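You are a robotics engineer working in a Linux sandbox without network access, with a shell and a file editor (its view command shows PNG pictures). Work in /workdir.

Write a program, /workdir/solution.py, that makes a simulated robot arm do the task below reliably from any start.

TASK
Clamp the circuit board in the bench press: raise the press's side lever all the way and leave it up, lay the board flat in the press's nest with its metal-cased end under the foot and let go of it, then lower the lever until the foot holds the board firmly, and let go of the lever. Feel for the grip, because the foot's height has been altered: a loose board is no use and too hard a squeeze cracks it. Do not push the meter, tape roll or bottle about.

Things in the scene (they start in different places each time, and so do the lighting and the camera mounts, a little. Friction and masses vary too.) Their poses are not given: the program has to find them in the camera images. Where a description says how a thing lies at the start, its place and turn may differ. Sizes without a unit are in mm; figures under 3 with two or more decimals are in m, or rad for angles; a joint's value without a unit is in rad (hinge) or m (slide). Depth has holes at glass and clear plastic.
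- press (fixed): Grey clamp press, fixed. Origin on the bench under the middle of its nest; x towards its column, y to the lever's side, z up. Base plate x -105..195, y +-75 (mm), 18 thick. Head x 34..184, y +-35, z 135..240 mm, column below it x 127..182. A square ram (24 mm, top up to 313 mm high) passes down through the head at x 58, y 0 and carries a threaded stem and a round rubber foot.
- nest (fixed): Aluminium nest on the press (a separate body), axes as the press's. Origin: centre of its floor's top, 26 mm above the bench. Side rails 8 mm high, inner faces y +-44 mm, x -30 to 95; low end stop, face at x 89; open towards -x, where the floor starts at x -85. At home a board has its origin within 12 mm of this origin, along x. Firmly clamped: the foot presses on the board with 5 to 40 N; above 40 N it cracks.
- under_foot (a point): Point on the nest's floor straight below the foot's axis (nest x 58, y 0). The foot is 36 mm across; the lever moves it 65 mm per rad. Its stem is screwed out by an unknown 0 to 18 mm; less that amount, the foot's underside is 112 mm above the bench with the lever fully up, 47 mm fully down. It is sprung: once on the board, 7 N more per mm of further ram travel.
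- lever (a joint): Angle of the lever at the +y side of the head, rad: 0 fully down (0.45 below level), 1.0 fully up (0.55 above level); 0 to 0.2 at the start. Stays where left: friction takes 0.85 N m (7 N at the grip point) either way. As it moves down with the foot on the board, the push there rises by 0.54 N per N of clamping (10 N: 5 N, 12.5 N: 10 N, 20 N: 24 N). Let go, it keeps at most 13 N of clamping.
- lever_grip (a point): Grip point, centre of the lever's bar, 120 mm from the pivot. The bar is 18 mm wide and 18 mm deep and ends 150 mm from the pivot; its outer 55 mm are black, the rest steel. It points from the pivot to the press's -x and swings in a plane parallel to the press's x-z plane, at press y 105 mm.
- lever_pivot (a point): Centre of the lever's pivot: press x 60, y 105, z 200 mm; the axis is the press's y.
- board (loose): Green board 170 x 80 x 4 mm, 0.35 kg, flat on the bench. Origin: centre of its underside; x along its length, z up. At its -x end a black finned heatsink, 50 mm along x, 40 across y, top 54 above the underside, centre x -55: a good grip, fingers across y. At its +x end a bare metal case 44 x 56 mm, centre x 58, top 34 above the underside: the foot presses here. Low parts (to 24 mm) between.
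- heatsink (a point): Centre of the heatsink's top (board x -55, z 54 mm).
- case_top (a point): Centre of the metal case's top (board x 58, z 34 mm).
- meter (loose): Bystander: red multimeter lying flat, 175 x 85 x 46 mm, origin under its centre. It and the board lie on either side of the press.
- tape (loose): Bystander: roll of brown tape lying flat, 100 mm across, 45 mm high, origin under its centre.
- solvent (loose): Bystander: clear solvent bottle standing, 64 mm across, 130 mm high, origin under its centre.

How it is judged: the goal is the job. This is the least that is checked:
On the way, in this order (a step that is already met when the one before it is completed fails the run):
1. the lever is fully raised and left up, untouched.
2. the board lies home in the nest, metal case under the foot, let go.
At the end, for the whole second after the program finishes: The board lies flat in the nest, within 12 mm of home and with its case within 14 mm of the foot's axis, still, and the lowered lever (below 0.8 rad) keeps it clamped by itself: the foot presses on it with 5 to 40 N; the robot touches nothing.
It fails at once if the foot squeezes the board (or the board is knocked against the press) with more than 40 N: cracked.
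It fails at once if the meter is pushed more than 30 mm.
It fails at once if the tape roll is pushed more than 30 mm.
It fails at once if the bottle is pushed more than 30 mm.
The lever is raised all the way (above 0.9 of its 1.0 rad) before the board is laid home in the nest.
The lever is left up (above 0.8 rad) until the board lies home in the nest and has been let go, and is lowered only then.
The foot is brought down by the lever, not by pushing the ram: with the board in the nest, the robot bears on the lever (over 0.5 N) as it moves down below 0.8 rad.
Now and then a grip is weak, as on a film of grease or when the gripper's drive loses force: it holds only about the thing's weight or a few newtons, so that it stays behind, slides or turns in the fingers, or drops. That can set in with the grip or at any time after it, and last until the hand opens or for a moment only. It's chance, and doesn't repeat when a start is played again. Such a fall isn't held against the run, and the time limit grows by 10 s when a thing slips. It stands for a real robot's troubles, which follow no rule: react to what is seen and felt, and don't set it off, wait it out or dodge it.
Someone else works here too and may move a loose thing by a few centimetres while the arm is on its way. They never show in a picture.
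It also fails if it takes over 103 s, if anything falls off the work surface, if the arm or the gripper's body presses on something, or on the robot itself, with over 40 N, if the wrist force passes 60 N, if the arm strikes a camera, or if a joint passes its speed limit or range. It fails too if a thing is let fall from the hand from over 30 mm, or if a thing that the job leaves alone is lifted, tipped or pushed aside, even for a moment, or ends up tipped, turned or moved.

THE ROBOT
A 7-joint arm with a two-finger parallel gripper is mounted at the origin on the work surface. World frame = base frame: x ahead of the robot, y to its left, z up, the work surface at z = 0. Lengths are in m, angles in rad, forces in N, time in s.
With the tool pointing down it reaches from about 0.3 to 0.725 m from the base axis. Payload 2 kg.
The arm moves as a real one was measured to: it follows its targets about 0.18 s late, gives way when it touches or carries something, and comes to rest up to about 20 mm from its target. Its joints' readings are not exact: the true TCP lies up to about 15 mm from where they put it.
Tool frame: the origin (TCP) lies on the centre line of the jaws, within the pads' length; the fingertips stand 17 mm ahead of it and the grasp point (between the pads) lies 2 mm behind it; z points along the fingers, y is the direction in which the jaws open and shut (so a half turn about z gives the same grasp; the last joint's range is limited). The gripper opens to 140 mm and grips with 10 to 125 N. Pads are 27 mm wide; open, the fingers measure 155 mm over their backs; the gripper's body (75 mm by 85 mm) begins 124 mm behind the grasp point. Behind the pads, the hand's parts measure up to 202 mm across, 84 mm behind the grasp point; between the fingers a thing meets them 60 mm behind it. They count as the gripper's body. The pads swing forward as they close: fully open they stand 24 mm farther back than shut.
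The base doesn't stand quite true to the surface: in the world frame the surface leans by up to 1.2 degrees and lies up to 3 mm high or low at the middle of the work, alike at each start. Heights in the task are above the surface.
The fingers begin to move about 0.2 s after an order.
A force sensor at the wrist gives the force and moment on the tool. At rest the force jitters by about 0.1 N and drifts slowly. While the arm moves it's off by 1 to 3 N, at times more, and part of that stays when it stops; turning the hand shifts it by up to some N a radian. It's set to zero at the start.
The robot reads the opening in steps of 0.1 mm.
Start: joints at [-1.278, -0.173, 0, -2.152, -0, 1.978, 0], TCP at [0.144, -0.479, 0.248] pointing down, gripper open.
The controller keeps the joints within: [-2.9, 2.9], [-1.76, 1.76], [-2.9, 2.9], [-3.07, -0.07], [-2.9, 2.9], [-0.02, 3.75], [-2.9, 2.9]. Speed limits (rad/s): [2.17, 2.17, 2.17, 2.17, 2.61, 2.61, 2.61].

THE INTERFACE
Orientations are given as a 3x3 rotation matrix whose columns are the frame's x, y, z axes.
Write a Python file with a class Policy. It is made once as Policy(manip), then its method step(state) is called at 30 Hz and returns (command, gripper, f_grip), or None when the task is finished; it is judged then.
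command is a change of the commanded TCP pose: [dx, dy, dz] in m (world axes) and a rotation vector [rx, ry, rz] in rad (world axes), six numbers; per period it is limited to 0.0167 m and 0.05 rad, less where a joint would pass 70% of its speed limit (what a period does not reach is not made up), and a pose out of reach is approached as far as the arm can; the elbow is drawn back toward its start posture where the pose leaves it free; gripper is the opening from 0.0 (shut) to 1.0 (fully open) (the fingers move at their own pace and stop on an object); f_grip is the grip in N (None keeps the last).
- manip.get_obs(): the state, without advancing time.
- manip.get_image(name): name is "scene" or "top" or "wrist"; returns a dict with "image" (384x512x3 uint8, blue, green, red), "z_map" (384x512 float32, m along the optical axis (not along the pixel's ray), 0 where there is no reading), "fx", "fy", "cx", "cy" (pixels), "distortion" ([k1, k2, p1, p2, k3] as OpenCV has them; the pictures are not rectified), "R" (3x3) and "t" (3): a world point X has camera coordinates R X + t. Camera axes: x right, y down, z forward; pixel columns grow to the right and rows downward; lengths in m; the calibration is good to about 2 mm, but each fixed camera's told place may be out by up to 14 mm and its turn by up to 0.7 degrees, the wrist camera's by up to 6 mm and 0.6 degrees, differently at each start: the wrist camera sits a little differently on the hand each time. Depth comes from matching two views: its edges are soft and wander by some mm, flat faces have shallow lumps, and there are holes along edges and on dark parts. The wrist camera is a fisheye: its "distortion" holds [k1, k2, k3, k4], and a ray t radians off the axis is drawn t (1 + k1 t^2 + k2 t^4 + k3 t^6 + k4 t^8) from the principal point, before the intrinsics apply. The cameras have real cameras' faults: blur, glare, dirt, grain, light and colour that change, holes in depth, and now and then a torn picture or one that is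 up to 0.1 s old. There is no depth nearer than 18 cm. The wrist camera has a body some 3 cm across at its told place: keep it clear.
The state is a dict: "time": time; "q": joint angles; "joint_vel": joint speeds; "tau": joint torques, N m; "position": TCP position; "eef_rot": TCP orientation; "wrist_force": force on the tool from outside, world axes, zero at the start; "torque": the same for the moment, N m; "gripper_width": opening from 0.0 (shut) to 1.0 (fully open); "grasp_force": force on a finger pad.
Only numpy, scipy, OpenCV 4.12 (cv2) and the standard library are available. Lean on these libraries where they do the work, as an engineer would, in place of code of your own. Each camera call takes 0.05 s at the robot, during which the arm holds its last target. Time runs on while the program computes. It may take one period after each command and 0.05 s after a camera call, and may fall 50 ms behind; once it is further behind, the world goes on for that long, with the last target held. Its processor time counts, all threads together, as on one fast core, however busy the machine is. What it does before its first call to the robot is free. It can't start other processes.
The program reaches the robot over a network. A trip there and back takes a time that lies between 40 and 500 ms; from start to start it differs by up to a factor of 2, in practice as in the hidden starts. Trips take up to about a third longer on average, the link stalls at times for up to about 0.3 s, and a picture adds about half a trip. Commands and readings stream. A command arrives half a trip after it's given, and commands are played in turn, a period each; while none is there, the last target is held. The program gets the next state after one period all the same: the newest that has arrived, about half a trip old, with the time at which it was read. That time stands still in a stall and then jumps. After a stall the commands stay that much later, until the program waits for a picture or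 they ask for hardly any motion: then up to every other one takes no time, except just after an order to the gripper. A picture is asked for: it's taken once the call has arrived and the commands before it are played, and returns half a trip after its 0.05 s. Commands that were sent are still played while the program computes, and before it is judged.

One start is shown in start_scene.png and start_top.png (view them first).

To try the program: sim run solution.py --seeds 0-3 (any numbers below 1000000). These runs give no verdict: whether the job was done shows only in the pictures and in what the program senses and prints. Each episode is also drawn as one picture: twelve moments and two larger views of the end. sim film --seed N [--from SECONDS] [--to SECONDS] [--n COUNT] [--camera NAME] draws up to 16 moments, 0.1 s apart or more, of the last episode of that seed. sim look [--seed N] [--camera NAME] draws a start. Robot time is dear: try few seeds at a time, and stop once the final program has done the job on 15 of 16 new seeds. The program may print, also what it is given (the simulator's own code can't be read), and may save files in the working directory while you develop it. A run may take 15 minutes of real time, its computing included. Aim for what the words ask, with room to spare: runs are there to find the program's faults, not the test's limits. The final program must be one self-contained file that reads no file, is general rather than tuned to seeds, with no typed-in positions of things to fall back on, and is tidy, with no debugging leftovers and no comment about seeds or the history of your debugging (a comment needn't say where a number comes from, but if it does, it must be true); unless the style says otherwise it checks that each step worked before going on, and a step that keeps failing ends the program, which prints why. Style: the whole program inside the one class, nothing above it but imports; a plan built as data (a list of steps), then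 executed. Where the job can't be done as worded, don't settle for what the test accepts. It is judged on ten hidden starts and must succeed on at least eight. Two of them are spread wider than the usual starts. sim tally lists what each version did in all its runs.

```bash
cd /workdir; ls -la; sim --help; nproc; python3 -V
```

View /workdir/start_scene.png

View /workdir/start_top.png

```text
total 408
drwxr-xr-x  3 agent agent   4096 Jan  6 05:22 .
drwxr-xr-x 23 root  root    4096 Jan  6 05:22 ..
drwxr-xr-x  2 agent agent   4096 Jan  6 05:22 pics
-rw-r--r--  1 agent agent 191453 Jan  1  1970 start_scene.png
-rw-r--r--  1 agent agent 212618 Jan  1  1970 start_top.png
usage: sim [-h] {run,look,film,tally} ...

positional arguments:
  {run,look,film,tally}

options:
  -h, --help            show this help message and exit
4
Python 3.13.15
```

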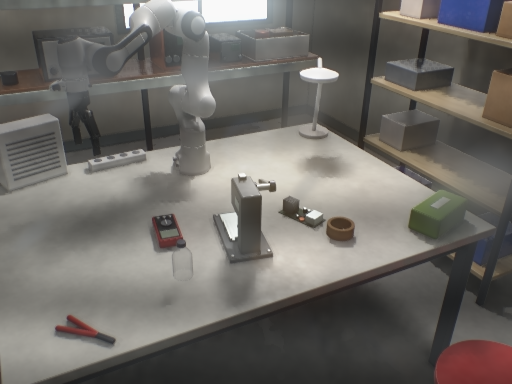

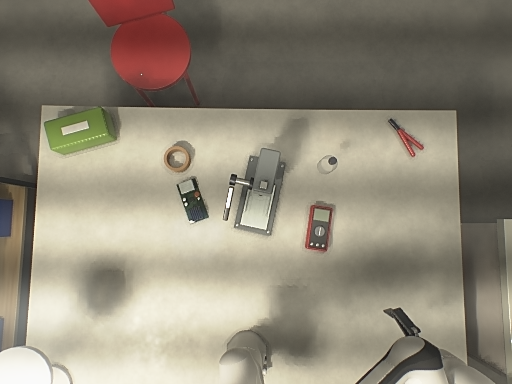

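```bash
cd /workdir; for c in run look film tally; do sim $c --help; done; ls pics; sim tally; python3 -c "import numpy,scipy,cv2;print(numpy.__version__,scipy.__version__,cv2.__version__)"; python3 -c "import matplotlib"
```

```text
usage: sim run [-h] [--seeds SEEDS] [--film] program

positional arguments:
  program

options:
  -h, --help     show this help message and exit
  --seeds SEEDS
  --film
usage: sim look [-h] [--seed SEED] [--camera CAMERA]

options:
  -h, --help       show this help message and exit
  --seed SEED
  --camera CAMERA
usage: sim film [-h] [--seed SEED] [--from START] [--to STOP] [--n N]
                [--camera CAMERA]

options:
  -h, --help       show this help message and exit
  --seed SEED
  --from START
  --to STOP
  --n N
  --camera CAMERA
usage: sim tally [-h] [program]

positional arguments:
  program

options:
  -h, --help  show this help message and exit
no runs yet
2.3.5 1.16.1 4.12.0
Traceback (most recent call last):
  File "<string>", line 1, in <module>
    import matplotlib
ModuleNotFoundError: No module named 'matplotlib'
```

```bash
cd /workdir; for s in 1 2 3 4 5 6 7 8 9 10 11 12; do sim look --seed $s --camera top; done; sim look --seed 1 --camera wrist; ls pics
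```

```text
picture: /workdir/pics/look_1.png
picture: /workdir/pics/look_2.png
picture: /workdir/pics/look_3.png
picture: /workdir/pics/look_4.png
picture: /workdir/pics/look_5.png
picture: /workdir/pics/look_6.png
picture: /workdir/pics/look_7.png
picture: /workdir/pics/look_8.png
picture: /workdir/pics/look_9.png
picture: /workdir/pics/look_10.png
picture: /workdir/pics/look_11.png
picture: /workdir/pics/look_12.png
picture: /workdir/pics/look_13.png
look_1.png
look_10.png
look_11.png
look_12.png
look_13.png
look_2.png
look_3.png
look_4.png
look_5.png
look_6.png
look_7.png
look_8.png
look_9.png
```

```bash
cd /workdir; python3 -c "
import cv2,numpy as np
ims=[cv2.imread(f'pics/look_{i}.png') for i in range(1,13)]
print(ims[0].shape)
ims=[cv2.resize(i,(512,384))[60:330,60:460] for i in ims]
cv2.imwrite('m.png',np.vstack([np.hstack(ims[k*4:k*4+4]) for k in range(3)]))"
```

View /workdir/m.png

View /workdir/pics/look_13.png

```text
(384, 512, 3)
```

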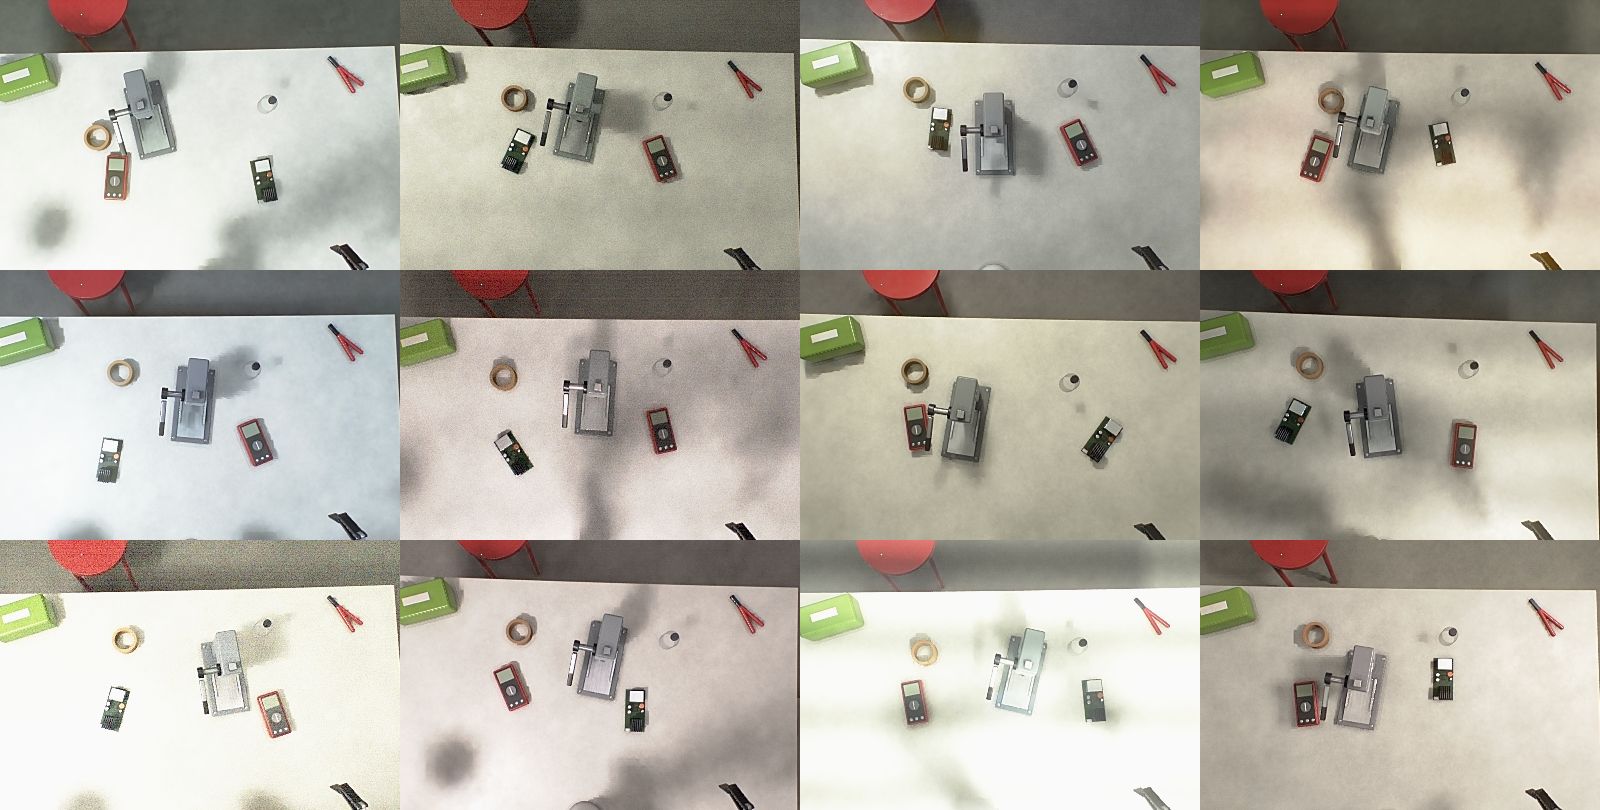

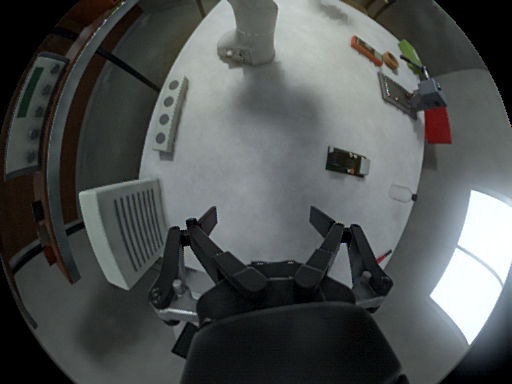

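```bash
cd /workdir; mkdir -p data; cat > probe.py <<'E'
import numpy as np, pickle, time
from scipy.spatial.transform import Rotation as Ro
class Policy:
    def __init__(s, m):
        s.m=m; s.log=[]; s.ims=[]; s.g=s.run(); s.grip=1.0
    def step(s, st):
        s.st=st
        try: c=next(s.g)
        except StopIteration:
            pickle.dump((s.log,s.ims),open(f'data/probe_{int(time.time()*10)%1000000}.pkl','wb')); return None
        s.log.append((dict(st),s.p.copy(),s.R.copy()))
        return c,s.grip,20
    def snap(s,n):
        t=s.st['time']; im=s.m.get_image(n); o=s.m.get_obs(); print(n,t,o['time']); s.ims.append((n,im,o))
    def go(s,p,R,T,w=1.2):
        p0=s.p.copy(); R0=s.R.copy(); rv=Ro.from_matrix(R@R0.T).as_rotvec(); n=int(T*30); a0=0
        for i in range(1,n+1):
            u=i/n; a=u*u*(3-2*u); d=a-a0; a0=a
            s.p=p0+a*(p-p0); s.R=Ro.from_rotvec(a*rv).as_matrix()@R0
            yield np.r_[d*(p-p0),d*rv]
        for i in range(int(w*30)): yield np.zeros(6)
        print('err',np.round((s.st['position']-s.p)*1e3,1),np.round(Ro.from_matrix(s.st['eef_rot']@s.R.T).as_rotvec(),3),s.st['q'].round(2),s.st['wrist_force'].round(1))
    def run(s):
        s.p=np.array(s.st['position']); s.R=np.array(s.st['eef_rot']); print(s.st)
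        for n in ('top','scene','wrist'): s.snap(n)
        im=s.ims[-1][1]; print({k:v for k,v in im.items() if k not in('image','z_map')})
        print('cam in tool',s.R.T@(-im['R'].T@im['t']-s.p), s.R.T@im['R'].T)
        yield np.zeros(6)
        yaw=np.arctan2(s.R[1,0],s.R[0,0]); print('yaw',yaw)
        Rd=lambda a: Ro.from_euler('z',a).as_matrix()@np.diag([1,-1,-1.])
        yield from s.go(np.array([.35,-.25,.36]),Rd(0),2.5); s.snap('wrist')
        s.grip=0.45
        yield from s.go(np.array([.42,0,.36]),Rd(0),1.5); s.snap('wrist');s.snap('scene')
        for d in ([.005,0,0],[.005,0,0],[0,.005,0],[0,.005,0],[0,0,.005],[0,0,.005],[0,0,-.005],[0,0,-.005]):
            yield from s.go(s.p+d,Rd(0),.3,.9)
        yield from s.go(np.array([.33,0,.2]),Rd(0),1.5); s.snap('wrist')
E
sim run probe.py --seeds 0-1
```

```text
seed 0: ran (21.74 s)
  peaks (forces smoothed over 0.04 s; joint_speed as a share of its limit): {'wrist_N': 1.16, 'joint_speed': 0.3}
  printed:
    {'time': 0.0, 'q': array([-1.27800605e+00, -1.65254708e-01,  1.13275842e-05, -2.15086514e+00,
           -5.95477199e-08,  1.97838894e+00,  1.11042013e-05]), 'joint_vel': array([-9.65313717e-04, -6.41746913e-04, -7.04965410e-04, -8.89601149e-05,
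            3.88689417e-04,  1.17432242e-03,  2.40284175e-04]), 'tau': array([  0.27575415, -26.42396382,   0.14365965,  24.55183836,
             0.66113511,   2.73442265,  -0.05739918]), 'position': array([ 0.14422012, -0.47839617,  0.24451741]), 'eef_rot': array([[ 2.88617427e-01, -9.57442232e-01, -2.08619606e-03],
           [-9.57417272e-01, -2.88624967e-01,  6.91351888e-03],
           [-7.22142322e-03,  1.99811378e-06, -9.99973925e-01]]), 'wrist_force': array([0., 0., 0.]), 'torque': array([-0.00281752, -0.00182248, -0.00423799]), 'grasp_force': 0.0, 'gripper_width': 0.9999714285714285}
    top 0.0 0.1667
    scene 0.0 0.4167
    wrist 0.0 0.6333
    {'fx': 143.30666666666667, 'fy': 143.30666666666667, 'cx': 255.57999999999998, 'cy': 194.58266666666665, 'distortion': array([ 0.07211, -0.02799,  0.00284, -0.0004 ]), 'R': array([[ 0.95745344,  0.28858485,  0.00130218],
           [ 0.28235578, -0.93770051,  0.20246722],
           [ 0.05965002, -0.19348526, -0.97928818]]), 't': array([ 0.0146348 , -0.51366235,  0.35553887])}
    cam in tool [-0.07012165  0.01524732 -0.20713733] [[ 3.22268964e-05  9.77801357e-01  2.09534017e-01]
     [-9.99999149e-01  3.04836724e-04 -1.26873382e-03]
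     [-1.30444332e-03 -2.09533798e-01  9.77800535e-01]]
    yaw -1.2780059675959459
    err [ 3.4 -2.1 -2.8] [-0.006 -0.015 -0.009] [-0.75 -0.41  0.1  -2.11  0.05  1.71 -0.65] [-1.  -0.1 -0.4]
    wrist 4.375 4.6417
    err [-3.5  0.7 -2.7] [0.01  0.003 0.016] [-0.29 -0.46  0.22 -2.13  0.11  1.68 -0.12] [-0.9 -0.3 -0.2]
    wrist 7.3417 7.5833
    scene 7.3417 7.8417
    err [-4.9  0.8 -2.4] [0.01  0.007 0.016] [-0.18 -0.43  0.14 -2.12  0.07  1.68 -0.08] [-1.  -0.4  0.1]
    err [-5.7  0.8 -2.4] [0.011 0.01  0.016] [-0.12 -0.41  0.09 -2.1   0.05  1.68 -0.06] [-1.  -0.5  0.1]
    err [-5.9  0.6 -2.3] [0.01  0.011 0.016] [-0.08 -0.41  0.07 -2.1   0.04  1.68 -0.04] [-1.2 -0.4 -0.4]
    err [-6.   0.5 -2.4] [0.01  0.011 0.016] [-0.04 -0.41  0.05 -2.1   0.03  1.68 -0.02] [-0.8 -0.2 -0.1]
    err [-2.9  0.7 -2.8] [0.01  0.002 0.016] [-0.03 -0.41  0.03 -2.09  0.02  1.68 -0.01] [-1.3 -0.4 -0.1]
    err [ 0.2  0.7 -3.2] [ 0.01  -0.008  0.016] [-0.01 -0.41  0.03 -2.08  0.02  1.68 -0.01] [-0.9 -0.5 -0.2]
    err [ 0.4  0.7 -0.8] [ 0.01  -0.001  0.016] [-0.01 -0.4   0.02 -2.08  0.02  1.68 -0.01] [-0.8 -0.1 -0.2]
    err [0.5 0.7 1.8] [0.01  0.004 0.016] [-0.   -0.4   0.02 -2.08  0.02  1.68 -0.01] [-0.8 -0.4 -0.1]
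    err [-1.3  1.6  1. ] [0.006 0.024 0.001] [-0.   -0.67  0.   -2.7   0.01  2.   -0.01] [-0.8 -0.   0.1]
    wrist 20.1333 20.3833
seed 1: ran (21.79 s)
  peaks (forces smoothed over 0.04 s; joint_speed as a share of its limit): {'wrist_N': 1.11, 'joint_speed': 0.3}
  printed:
    {'time': 0.0, 'q': array([-1.27799893e+00, -1.65248185e-01,  1.40128884e-06, -2.15087222e+00,
            1.95112120e-06,  1.97840777e+00, -2.96449554e-06]), 'joint_vel': array([-0.00082875, -0.00029493,  0.00107673,  0.00071892,  0.00050591,
            0.00046547,  0.00050783]), 'tau': array([  0.27690752, -26.41538165,   0.14778541,  24.56205447,
             0.66877999,   2.7377188 ,  -0.05753356]), 'position': array([ 0.14422031, -0.47839903,  0.24451243]), 'eef_rot': array([[ 2.88627597e-01, -9.57439177e-01, -2.08134055e-03],
           [-9.57414245e-01, -2.88635101e-01,  6.90953199e-03],
           [-7.21620456e-03, -1.57652276e-06, -9.99973963e-01]]), 'wrist_force': array([0., 0., 0.]), 'torque': array([ 0.0041821 , -0.00956844,  0.00283092]), 'grasp_force': 0.0, 'gripper_width': 0.9999714285714285}
    top 0.0 0.1667
    scene 0.0 0.4167
    wrist 0.0 0.65
    {'fx': 143.30666666666667, 'fy': 143.30666666666667, 'cx': 255.57999999999998, 'cy': 194.58266666666665, 'distortion': array([ 0.07211, -0.02799,  0.00284, -0.0004 ]), 'R': array([[ 0.95745342,  0.28858492,  0.00130226],
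           [ 0.28235582, -0.93770044,  0.20246747],
           [ 0.05965018, -0.19348547, -0.97928812]]), 't': array([ 0.01463326, -0.51366229,  0.35553735])}
    cam in tool [-0.07012341  0.01524367 -0.20714132] [[ 4.27700558e-05  9.77802393e-01  2.09529181e-01]
     [-9.99999153e-01  3.14422719e-04 -1.26318094e-03]
     [-1.30102208e-03 -2.09528950e-01  9.77801578e-01]]
    yaw -1.2779953571642906
    err [ 3.4 -2.1 -2.8] [-0.006 -0.015 -0.009] [-0.75 -0.41  0.1  -2.11  0.05  1.71 -0.65] [-0.1  1.  -0.2]
    wrist 4.3833 4.6667
    err [-3.5  0.7 -2.7] [0.01  0.003 0.015] [-0.29 -0.46  0.22 -2.13  0.11  1.68 -0.12] [0.2 0.6 0.3]
    wrist 7.3667 7.65
    scene 7.3667 7.8833
    err [-4.9  0.8 -2.4] [0.01  0.007 0.016] [-0.18 -0.43  0.14 -2.12  0.07  1.68 -0.08] [-0.   0.7  0.1]
    err [-5.7  0.8 -2.5] [0.011 0.01  0.016] [-0.12 -0.41  0.09 -2.1   0.05  1.68 -0.06] [0.1 0.6 0. ]
    err [-5.9  0.6 -2.3] [0.01  0.011 0.016] [-0.08 -0.41  0.06 -2.1   0.04  1.68 -0.04] [ 0.4  0.5 -0.1]
    err [-6.   0.5 -2.3] [0.01  0.011 0.016] [-0.04 -0.41  0.05 -2.1   0.03  1.68 -0.02] [0.2 0.7 0.5]
    err [-2.9  0.6 -2.8] [0.01  0.002 0.016] [-0.03 -0.41  0.03 -2.09  0.02  1.68 -0.01] [0.4 0.8 0. ]
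    err [ 0.2  0.7 -3.2] [ 0.01  -0.008  0.016] [-0.01 -0.41  0.03 -2.08  0.02  1.68 -0.01] [ 0.3  1.  -0.1]
    err [ 0.4  0.7 -0.8] [ 0.01  -0.001  0.016] [-0.01 -0.4   0.02 -2.08  0.02  1.68 -0.01] [-0.1  0.7 -0.2]
    err [0.5 0.7 1.8] [0.01  0.004 0.016] [-0.   -0.4   0.02 -2.08  0.02  1.68 -0.01] [0.1 0.8 0.1]
    err [-1.3  1.6  1. ] [0.006 0.024 0.001] [-0.   -0.67  0.   -2.7   0.01  2.   -0.01] [ 0.3  0.5 -0. ]
    wrist 20.175 20.4333
seed 0 drawn, picture: /workdir/pics/film_2_0.png
seed 1 drawn, picture: /workdir/pics/film_2_1.png
2 run
```

```bash
cd /workdir; ls data; cat > show.py <<'E'
import pickle,glob,cv2,numpy as np,sys
fs=sorted(glob.glob('data/probe*'))
for k,f in enumerate(fs):
    log,ims=pickle.load(open(f,'rb'))
    rows=[]
    for n,im,o in ims:
        z=im['z_map']; c=cv2.applyColorMap(np.clip((z-(.15 if n=='wrist' else z[z>0].min()))/(.6 if n=='wrist' else 1.2)*255,0,255).astype(np.uint8),cv2.COLORMAP_TURBO); c[z==0]=0
        rows.append(np.vstack([im['image'],c]))
        if k==0: print(n,im['fx'],im['distortion'],-im['R'].T@im['t'])
    cv2.imwrite(f'm{k}.png',np.hstack([rows[i] for i in (0,3,4,6)]))
    cv2.imwrite(f'w{k}.png',cv2.resize(ims[6][1]['image'],None,fx=2.5,fy=2.5,interpolation=cv2.INTER_CUBIC))
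E
python3 show.py
```

View /workdir/m0.png

View /workdir/w0.png

```text
probe_130386.pkl
probe_130394.pkl
top 320.08000000000004 [0.028 0.    0.    0.    0.   ] [0.49616444 0.0036044  1.29458917]
scene 493.3333333333333 [0. 0. 0. 0. 0.] [ 1.93363506 -0.71485153  0.92953753]
wrist 143.30666666666667 [ 0.07211 -0.02799  0.00284 -0.0004 ] [ 0.109817   -0.41709298  0.45215435]
wrist 143.30666666666667 [ 0.07211 -0.02799  0.00284 -0.0004 ] [ 0.2800437  -0.2654461   0.56321373]
wrist 143.30666666666667 [ 0.07211 -0.02799  0.00284 -0.0004 ] [ 0.34709775 -0.01766617  0.56455318]
scene 493.3333333333333 [0. 0. 0. 0. 0.] [ 1.93363506 -0.71485153  0.92953753]
wrist 143.30666666666667 [ 0.07211 -0.02799  0.00284 -0.0004 ] [ 0.26370613 -0.01499048  0.40971092]
```

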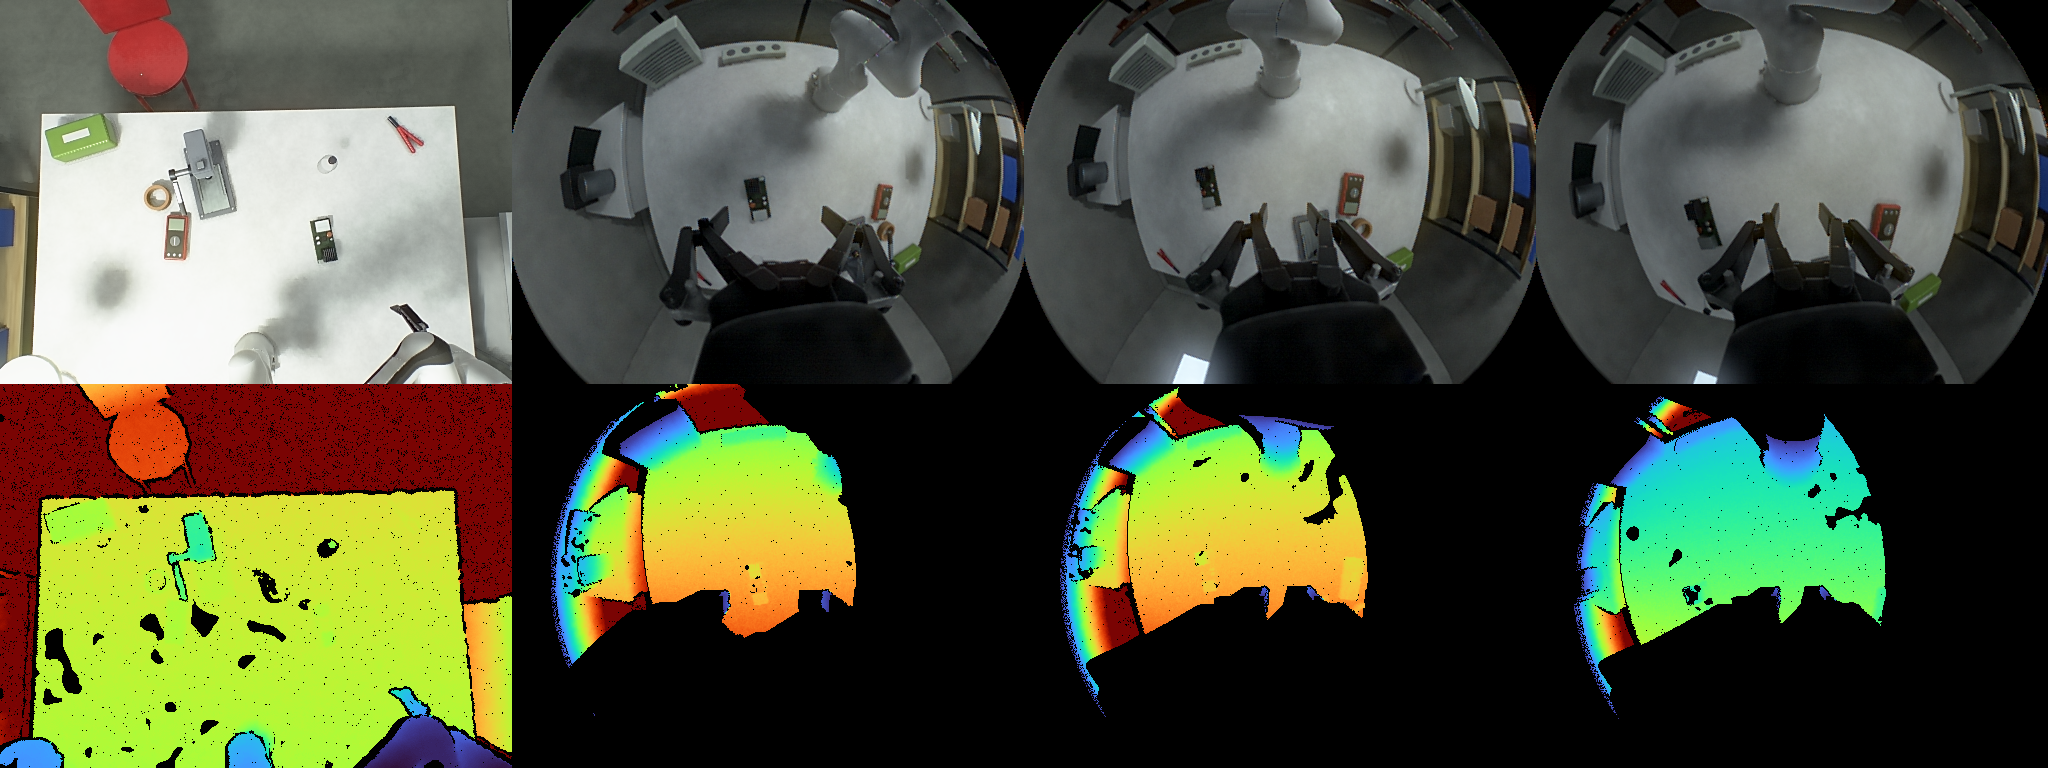

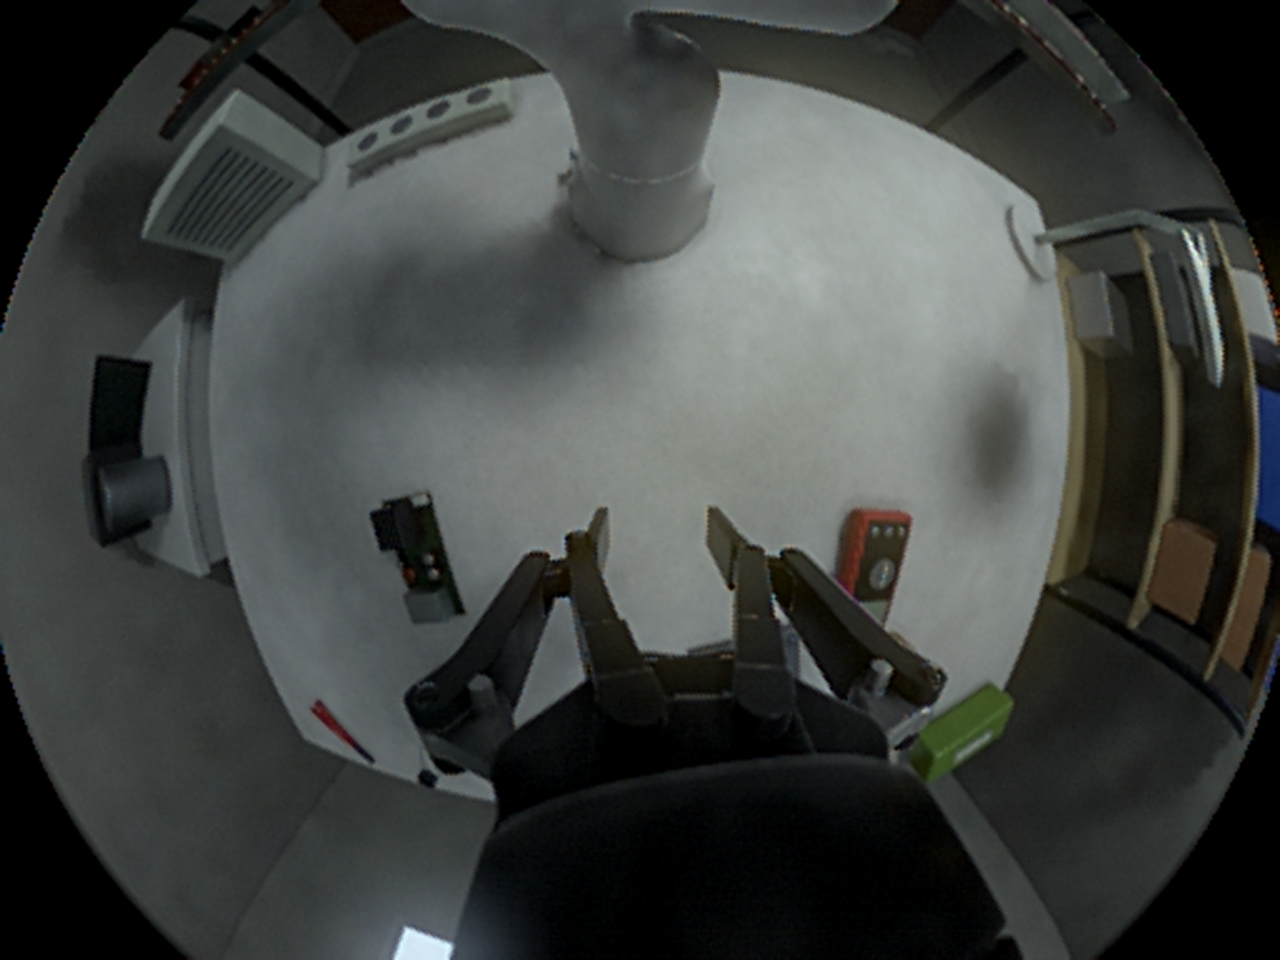

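```bash
cd /workdir; cat > show2.py <<'E'
import pickle,glob,cv2,numpy as np
out=[]
for f in sorted(glob.glob('data/probe*')):
    log,ims=pickle.load(open(f,'rb')); im=ims[0][1]
    K=np.array([[im['fx'],0,im['cx']],[0,im['fy'],im['cy']],[0,0,1]])
    uv=np.mgrid[:384,:512][::-1].reshape(2,-1).T.astype(float)
    r=np.c_[cv2.undistortPoints(uv[:,None],K,im['distortion'])[:,0],np.ones(len(uv))]
    z=im['z_map'].ravel(); P=(r*z[:,None]-im['t'])@im['R']
    m=(z>0)&(abs(P[:,2])<.04)&(abs(P[:,0]-.5)<.3)&(abs(P[:,1])<.5)
    for i in range(4):
        A=np.c_[P[:,:2],np.ones(len(P))]; c=np.linalg.lstsq(A[m],P[m,2])[0]; h=P[:,2]-A@c; m&=abs(h)<.02/(i+1)
    print(c,h[m].std())
    h=h.reshape(384,512); rows=[im['image']]
    for s in (.07,.32):
        C=cv2.applyColorMap(np.clip((h+.01)/s*255,0,255).astype(np.uint8),cv2.COLORMAP_TURBO); C[im['z_map']==0]=0; rows.append(C)
    out.append(np.vstack([cv2.resize(a[115:280,130:370],None,fx=3,fy=3,interpolation=cv2.INTER_NEAREST) for a in rows]))
cv2.imwrite('m.png',np.hstack(out))
E
python3 show2.py; rm pics/look*; for s in $(seq 13 52); do sim look --seed $s --camera top >/dev/null; done; python3 -c "
import cv2,numpy as np,glob,os
fs=sorted(glob.glob('pics/look*'),key=os.path.getmtime)
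ims=[cv2.imread(f)[110:290,130:380] for f in fs]
cv2.imwrite('m1.png',np.vstack([np.hstack(ims[k*8:k*8+8]) for k in range(5)]))"
```

View /workdir/m.png

View /workdir/m1.png

```text
[-0.02039916  0.02406054  0.01005221] 0.0025846583299425356
[-0.0181838   0.01467484  0.01450844] 0.0025696129191298514
```

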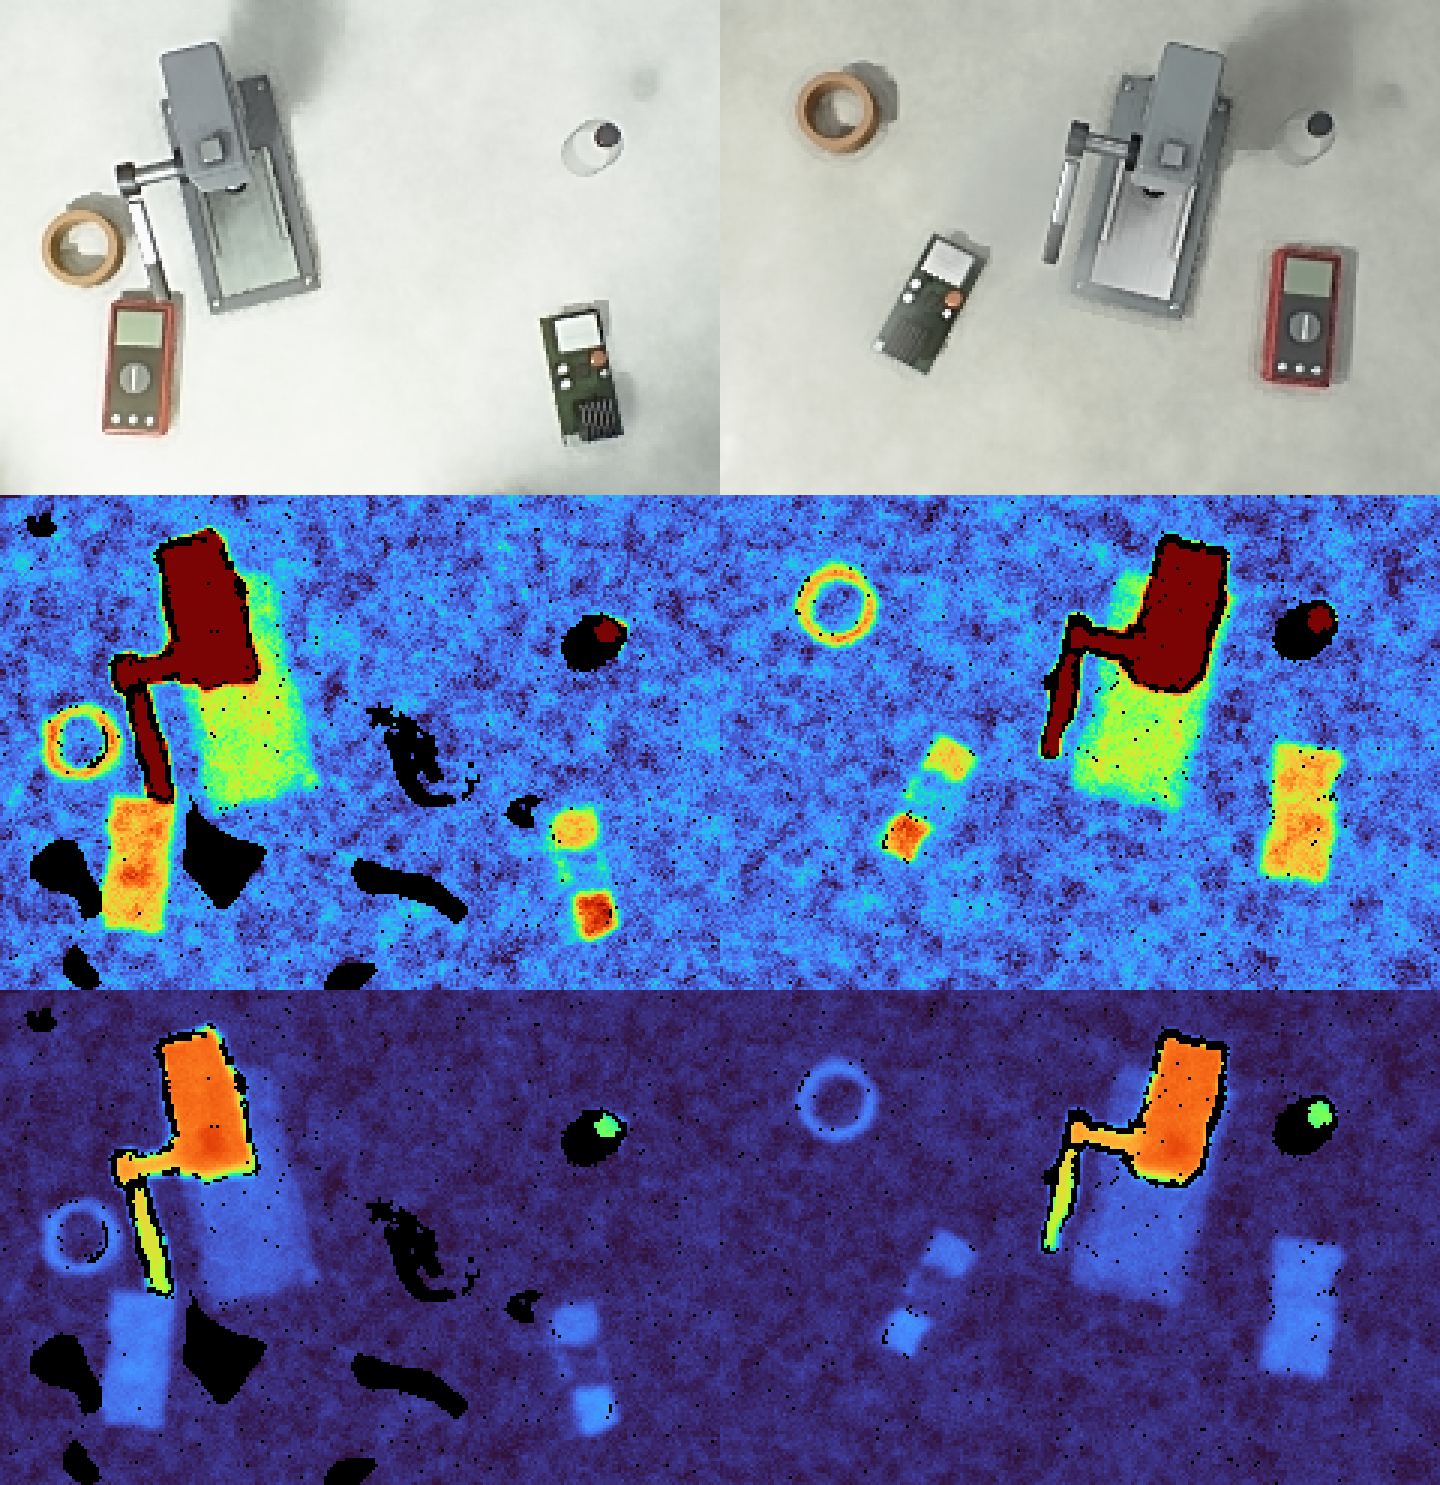

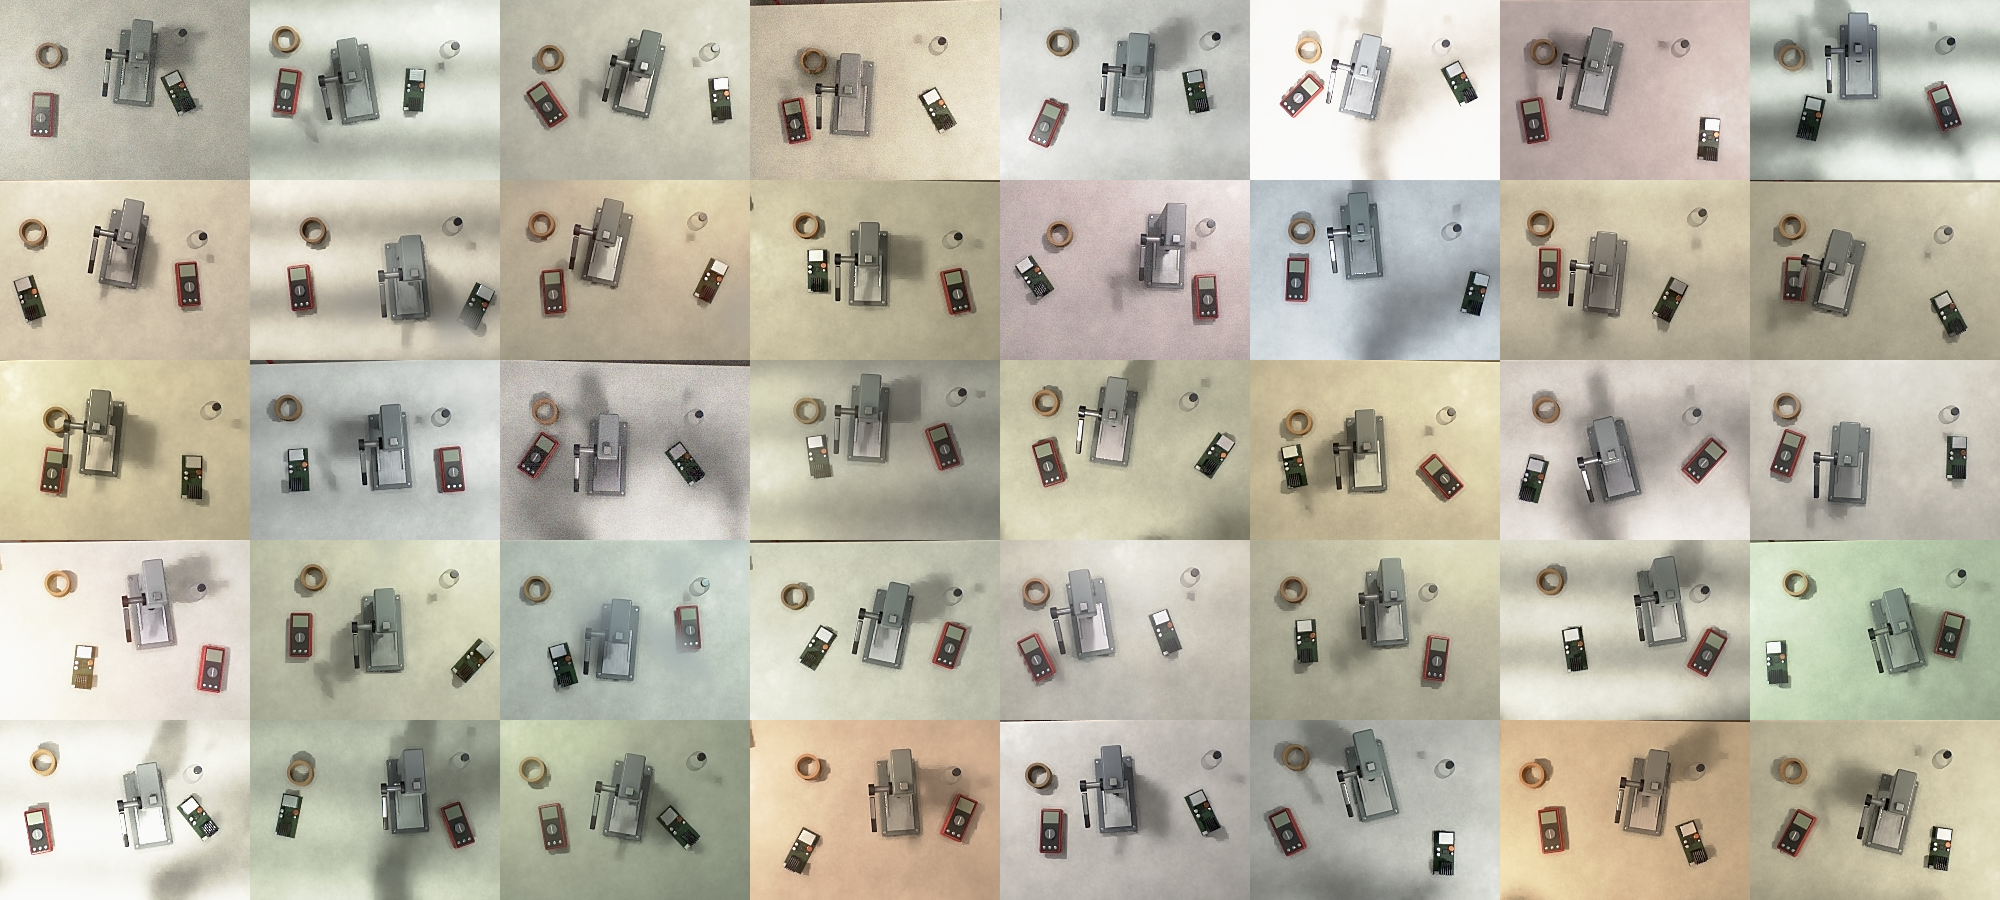

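```bash
cd /workdir; cat > probe.py <<'E'
import numpy as np, pickle, time, cv2
from scipy.spatial.transform import Rotation as Ro
def coarse(im):
    K=np.array([[im['fx'],0,im['cx']],[0,im['fy'],im['cy']],[0,0,1]])
    uv=np.mgrid[:384,:512][::-1].reshape(2,-1).T.astype(float)
    r=np.c_[cv2.undistortPoints(uv[:,None],K,im['distortion'])[:,0],np.ones(len(uv))]
    z=im['z_map'].ravel(); P=(r*z[:,None]-im['t'])@im['R']
    w=(z>0)&(abs(P[:,0]-.55)<.35)&(abs(P[:,1])<.5); m=w&(abs(P[:,2])<.04)
    for i in range(4):
        A=np.c_[P[:,:2],np.ones(len(P))]; c=np.linalg.lstsq(A[m],P[m,2])[0]; h=P[:,2]-A@c; m&=abs(h)<.02/(i+1)
    ij=((P[w,:2]-[.2,-.5])/.004).astype(int); H=np.zeros((176,251),np.float32); W=H.copy()
    np.maximum.at(H,tuple(ij.T),h[w]); W[tuple(ij.T)]=1
    res=[]
    for boxes,cap in (([(-105,195,-75,75,22),(34,184,-35,35,240),(-70,70,96,114,170)],.25),([(-85,85,-40,40,8),(-80,-30,-20,20,54),(36,80,-28,28,34)],.07)):
        n=55 if cap>.1 else 28; g=np.mgrid[-n:n+1,-n:n+1]*4.; best=(1e9,); Hc=np.minimum(H,cap)
        for a in np.radians(np.arange(-60,61,3)):
            x=g[0]*np.cos(a)+g[1]*np.sin(a); y=-g[0]*np.sin(a)+g[1]*np.cos(a); T=np.zeros(x.shape,np.float32); M=T.copy()
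            for b in boxes:
                T[(x>b[0])&(x<b[1])&(y>b[2])&(y<b[3])]=b[4]/1e3; M[(x>b[0]-15)&(x<b[1]+15)&(y>b[2]-15)&(y<b[3]+15)]=1
            f=lambda A,B:cv2.filter2D(A,-1,B,borderType=cv2.BORDER_CONSTANT)
            S=(f(W*Hc*Hc,M)-2*f(W*Hc,T))/np.maximum(f(W,T*T),.5*(T*T).sum())
            i=np.unravel_index(S.argmin(),S.shape)
            if S[i]<best[0]: best=(S[i],.2+(i[0]+.5)*.004,-.5+(i[1]+.5)*.004,a)
        print(np.round(best,3)); res.append(best[1:])
    return res
class Policy:
    def __init__(s, m):
        s.m=m; s.log=[]; s.ims=[]; s.g=s.run(); s.grip=1.0
    def step(s, st):
        s.st=st
        try: c=next(s.g)
        except StopIteration:
            f=f'data/p2_{int(time.time()*10)%1000000}.pkl'; print(f)
            pickle.dump((s.log,s.ims,s.res),open(f,'wb')); return None
        s.log.append((dict(st),s.p.copy(),s.R.copy()))
        return c,s.grip,20
    def snap(s,n):
        im=s.m.get_image(n); o=s.m.get_obs(); s.ims.append((n,im,o))
    def go(s,p,R,T,w=.8):
        p0=s.p.copy(); R0=s.R.copy(); rv=Ro.from_matrix(R@R0.T).as_rotvec(); n=int(T*30); a0=0
        for i in range(1,n+1):
            u=i/n; a=u*u*(3-2*u); d=a-a0; a0=a
            s.p=p0+a*(p-p0); s.R=Ro.from_rotvec(a*rv).as_matrix()@R0
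            yield np.r_[d*(p-p0),d*rv]
        for i in range(int(w*30)): yield np.zeros(6)
    def err(s): return np.r_[s.p-s.st['position'],Ro.from_matrix(s.R@s.st['eef_rot'].T).as_rotvec()]
    def run(s):
        s.p=np.array(s.st['position']); s.R=np.array(s.st['eef_rot'])
        s.snap('top'); s.res=pr,bo=coarse(s.ims[0][1])
        yield np.zeros(6)
        Rz=lambda a: Ro.from_euler('z',a).as_matrix()
        Rd=lambda a: Rz(a)@np.diag([1,-1,-1.])
        at=lambda o,*p: np.array([o[0],o[1],0])+Rz(o[2])@np.array(p)/1e3
        yield from s.go(at(pr,-70,-160,240),Rd(pr[2]-1.2),2.); s.snap('wrist')
        yield from s.go(at(pr,-70,0,330),Rd(pr[2]),1.5,0)
        yield from s.go(at(pr,-50,105,230),Rd(pr[2]),1.); s.snap('wrist')
        yield from s.go(at(pr,-150,50,230),Rd(pr[2]),1.,0)
        yield from s.go(at(pr,-140,0,110),Rd(pr[2]),1.); s.snap('wrist'); s.snap('top')
        for i in range(90):
            if i%10==0: print((s.err()*1e3).round(1))
            yield s.err()*1.5/30
        s.snap('wrist')
        yield from s.go(at(pr,-140,0,250),Rd(pr[2]),1.,0)
        yield from s.go(at(bo,-55,0,250),Rd(bo[2]),1.5,0)
        s.grip=.6
        yield from s.go(at(bo,-55,0,130),Rd(bo[2]),1.); s.snap('wrist')
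E
sim run probe.py --seeds 4-8
```

```text
seed 4: ran (20.02 s, 0.6 s of it while the program computed)
  peaks (forces smoothed over 0.04 s; joint_speed as a share of its limit): {'wrist_N': 1.54, 'joint_speed': 0.39}
  printed:
    [-0.829  0.57   0.094 -0.209]
    [-0.873  0.57  -0.19   0.157]
    [  2.4  -1.6   0.8   2.3 -16.5  16. ]
    [  1.7  -0.6   0.7   2.7 -15.   15.9]
    [-0.6 -0.1  0.2  1.7 -8.8  9.3]
    [-1.9 -0.3  0.3  0.8 -3.9  2.9]
    [-1.6 -0.4  1.3  0.7 -2.6  0. ]
    [-1.2 -0.3  1.7  0.7 -2.4 -0.8]
    [-0.7 -0.1  0.9  0.3 -0.9 -1. ]
    [-0.3 -0.   0.1 -0.1  0.6 -1.2]
    [-0.1  0.1 -0.1 -0.3  1.1 -1.3]
    data/p2_133042.pkl
seed 5: ran (19.64 s, 0.6 s of it while the program computed)
  peaks (forces smoothed over 0.04 s; joint_speed as a share of its limit): {'wrist_N': 2.18, 'joint_speed': 0.32}
  printed:
    [-0.884  0.55  -0.006 -0.157]
    [-0.861  0.382  0.318 -0.157]
    [  2.5  -3.6   0.7  -4.2 -16.8  14.8]
    [  1.9  -3.3   0.6  -3.3 -14.9  13.2]
    [-0.4 -2.1  0.1 -1.5 -8.3  6.7]
    [-1.7 -0.8 -0.2 -0.7 -4.2  2.2]
    [-1.5 -0.3  0.7 -0.2 -2.9  0.2]
    [-1.1 -0.1  1.3  0.  -2.8 -0.3]
    [-0.7 -0.   1.   0.1 -1.8 -0.3]
    [-0.3  0.   0.3  0.  -0.  -0.3]
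    [-0.1  0.  -0.  -0.   0.7 -0.3]
    data/p2_133040.pkl
seed 6: ran (20.03 s, 0.61 s of it while the program computed)
  peaks (forces smoothed over 0.04 s; joint_speed as a share of its limit): {'wrist_N': 1.99, 'joint_speed': 0.34}
  printed:
    [-0.89   0.594 -0.026 -0.052]
    [-0.864  0.402  0.294  0.628]
    [  1.9  -3.6   1.6  -7.3 -15.7  15.4]
    [  1.3  -3.3   1.5  -6.1 -14.   13.7]
    [-0.6 -2.2  1.  -3.2 -8.3  7. ]
    [-1.9 -0.8  0.6 -1.3 -4.4  2.2]
    [-2.3 -0.1  0.6 -0.4 -2.8  0.1]
    [-1.6  0.1  0.8 -0.1 -2.1 -0.4]
    [-0.9  0.1  0.5  0.1 -1.2 -0.4]
    [-0.   0.1  0.1  0.1 -0.2 -0.3]
    [ 0.4  0.1 -0.2  0.2  0.5 -0.3]
    data/p2_133047.pkl
seed 7: ran (19.93 s, 0.63 s of it while the program computed)
  peaks (forces smoothed over 0.04 s; joint_speed as a share of its limit): {'wrist_N': 2.41, 'joint_speed': 0.45}
  printed:
    [-0.842  0.494  0.122 -0.157]
    [-0.867  0.482 -0.422 -0.576]
    [  3.7  -1.6  -0.1   5.6 -16.6  14.4]
    [  2.7  -0.8  -0.3   5.8 -14.4  14.3]
    [-0.2 -0.2 -0.9  3.5 -7.6  8.6]
    [-0.8  0.  -0.9  2.9 -6.   7.1]
    [-1.4  0.6 -0.   2.  -2.7  2.7]
    [-1.3  0.8  0.9  1.4 -1.3  0.2]
    [-0.8  0.3  1.5  0.9 -1.  -1.4]
    [-0.5 -0.1  1.7  0.6 -1.3 -2.5]
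    [-0.5 -0.4  1.3 -0.1 -0.7 -3.1]
    data/p2_133049.pkl
seed 8: ran (20.1 s, 0.59 s of it while the program computed)
  peaks (forces smoothed over 0.04 s; joint_speed as a share of its limit): {'wrist_N': 2.92, 'joint_speed': 0.5}; upsets: ['board was moved 16 mm at 17.4 s']
  printed:
    [-0.888  0.502  0.022  0.105]
    [-0.871  0.526  0.37  -0.471]
    [  3.5  -4.    0.6  -6.2 -17.8  14. ]
    [  3.5  -4.    0.6  -6.2 -17.8  13.6]
    [  1.9  -3.4   0.2  -6.4 -13.2  10.1]
    [-0.5 -1.5 -0.4 -4.4 -5.8  4.4]
    [-2.3  0.2 -0.8 -2.  -0.7 -0.1]
    [-2.6  1.1 -0.5 -0.7  1.1 -2.1]
    [-1.7  1.2  0.5 -0.6  0.1 -2.3]
    [-0.7  1.1  1.2 -0.1 -1.5 -3. ]
    [-0.2  0.7  1.2  0.9 -1.2 -4.6]
    data/p2_133228.pkl
seed 4 drawn, picture: /workdir/pics/film_7_4.png
seed 5 drawn, picture: /workdir/pics/film_7_5.png
seed 6 drawn, picture: /workdir/pics/film_7_6.png
seed 7 drawn, picture: /workdir/pics/film_7_7.png
seed 8 drawn, picture: /workdir/pics/film_7_8.png
5 run
```

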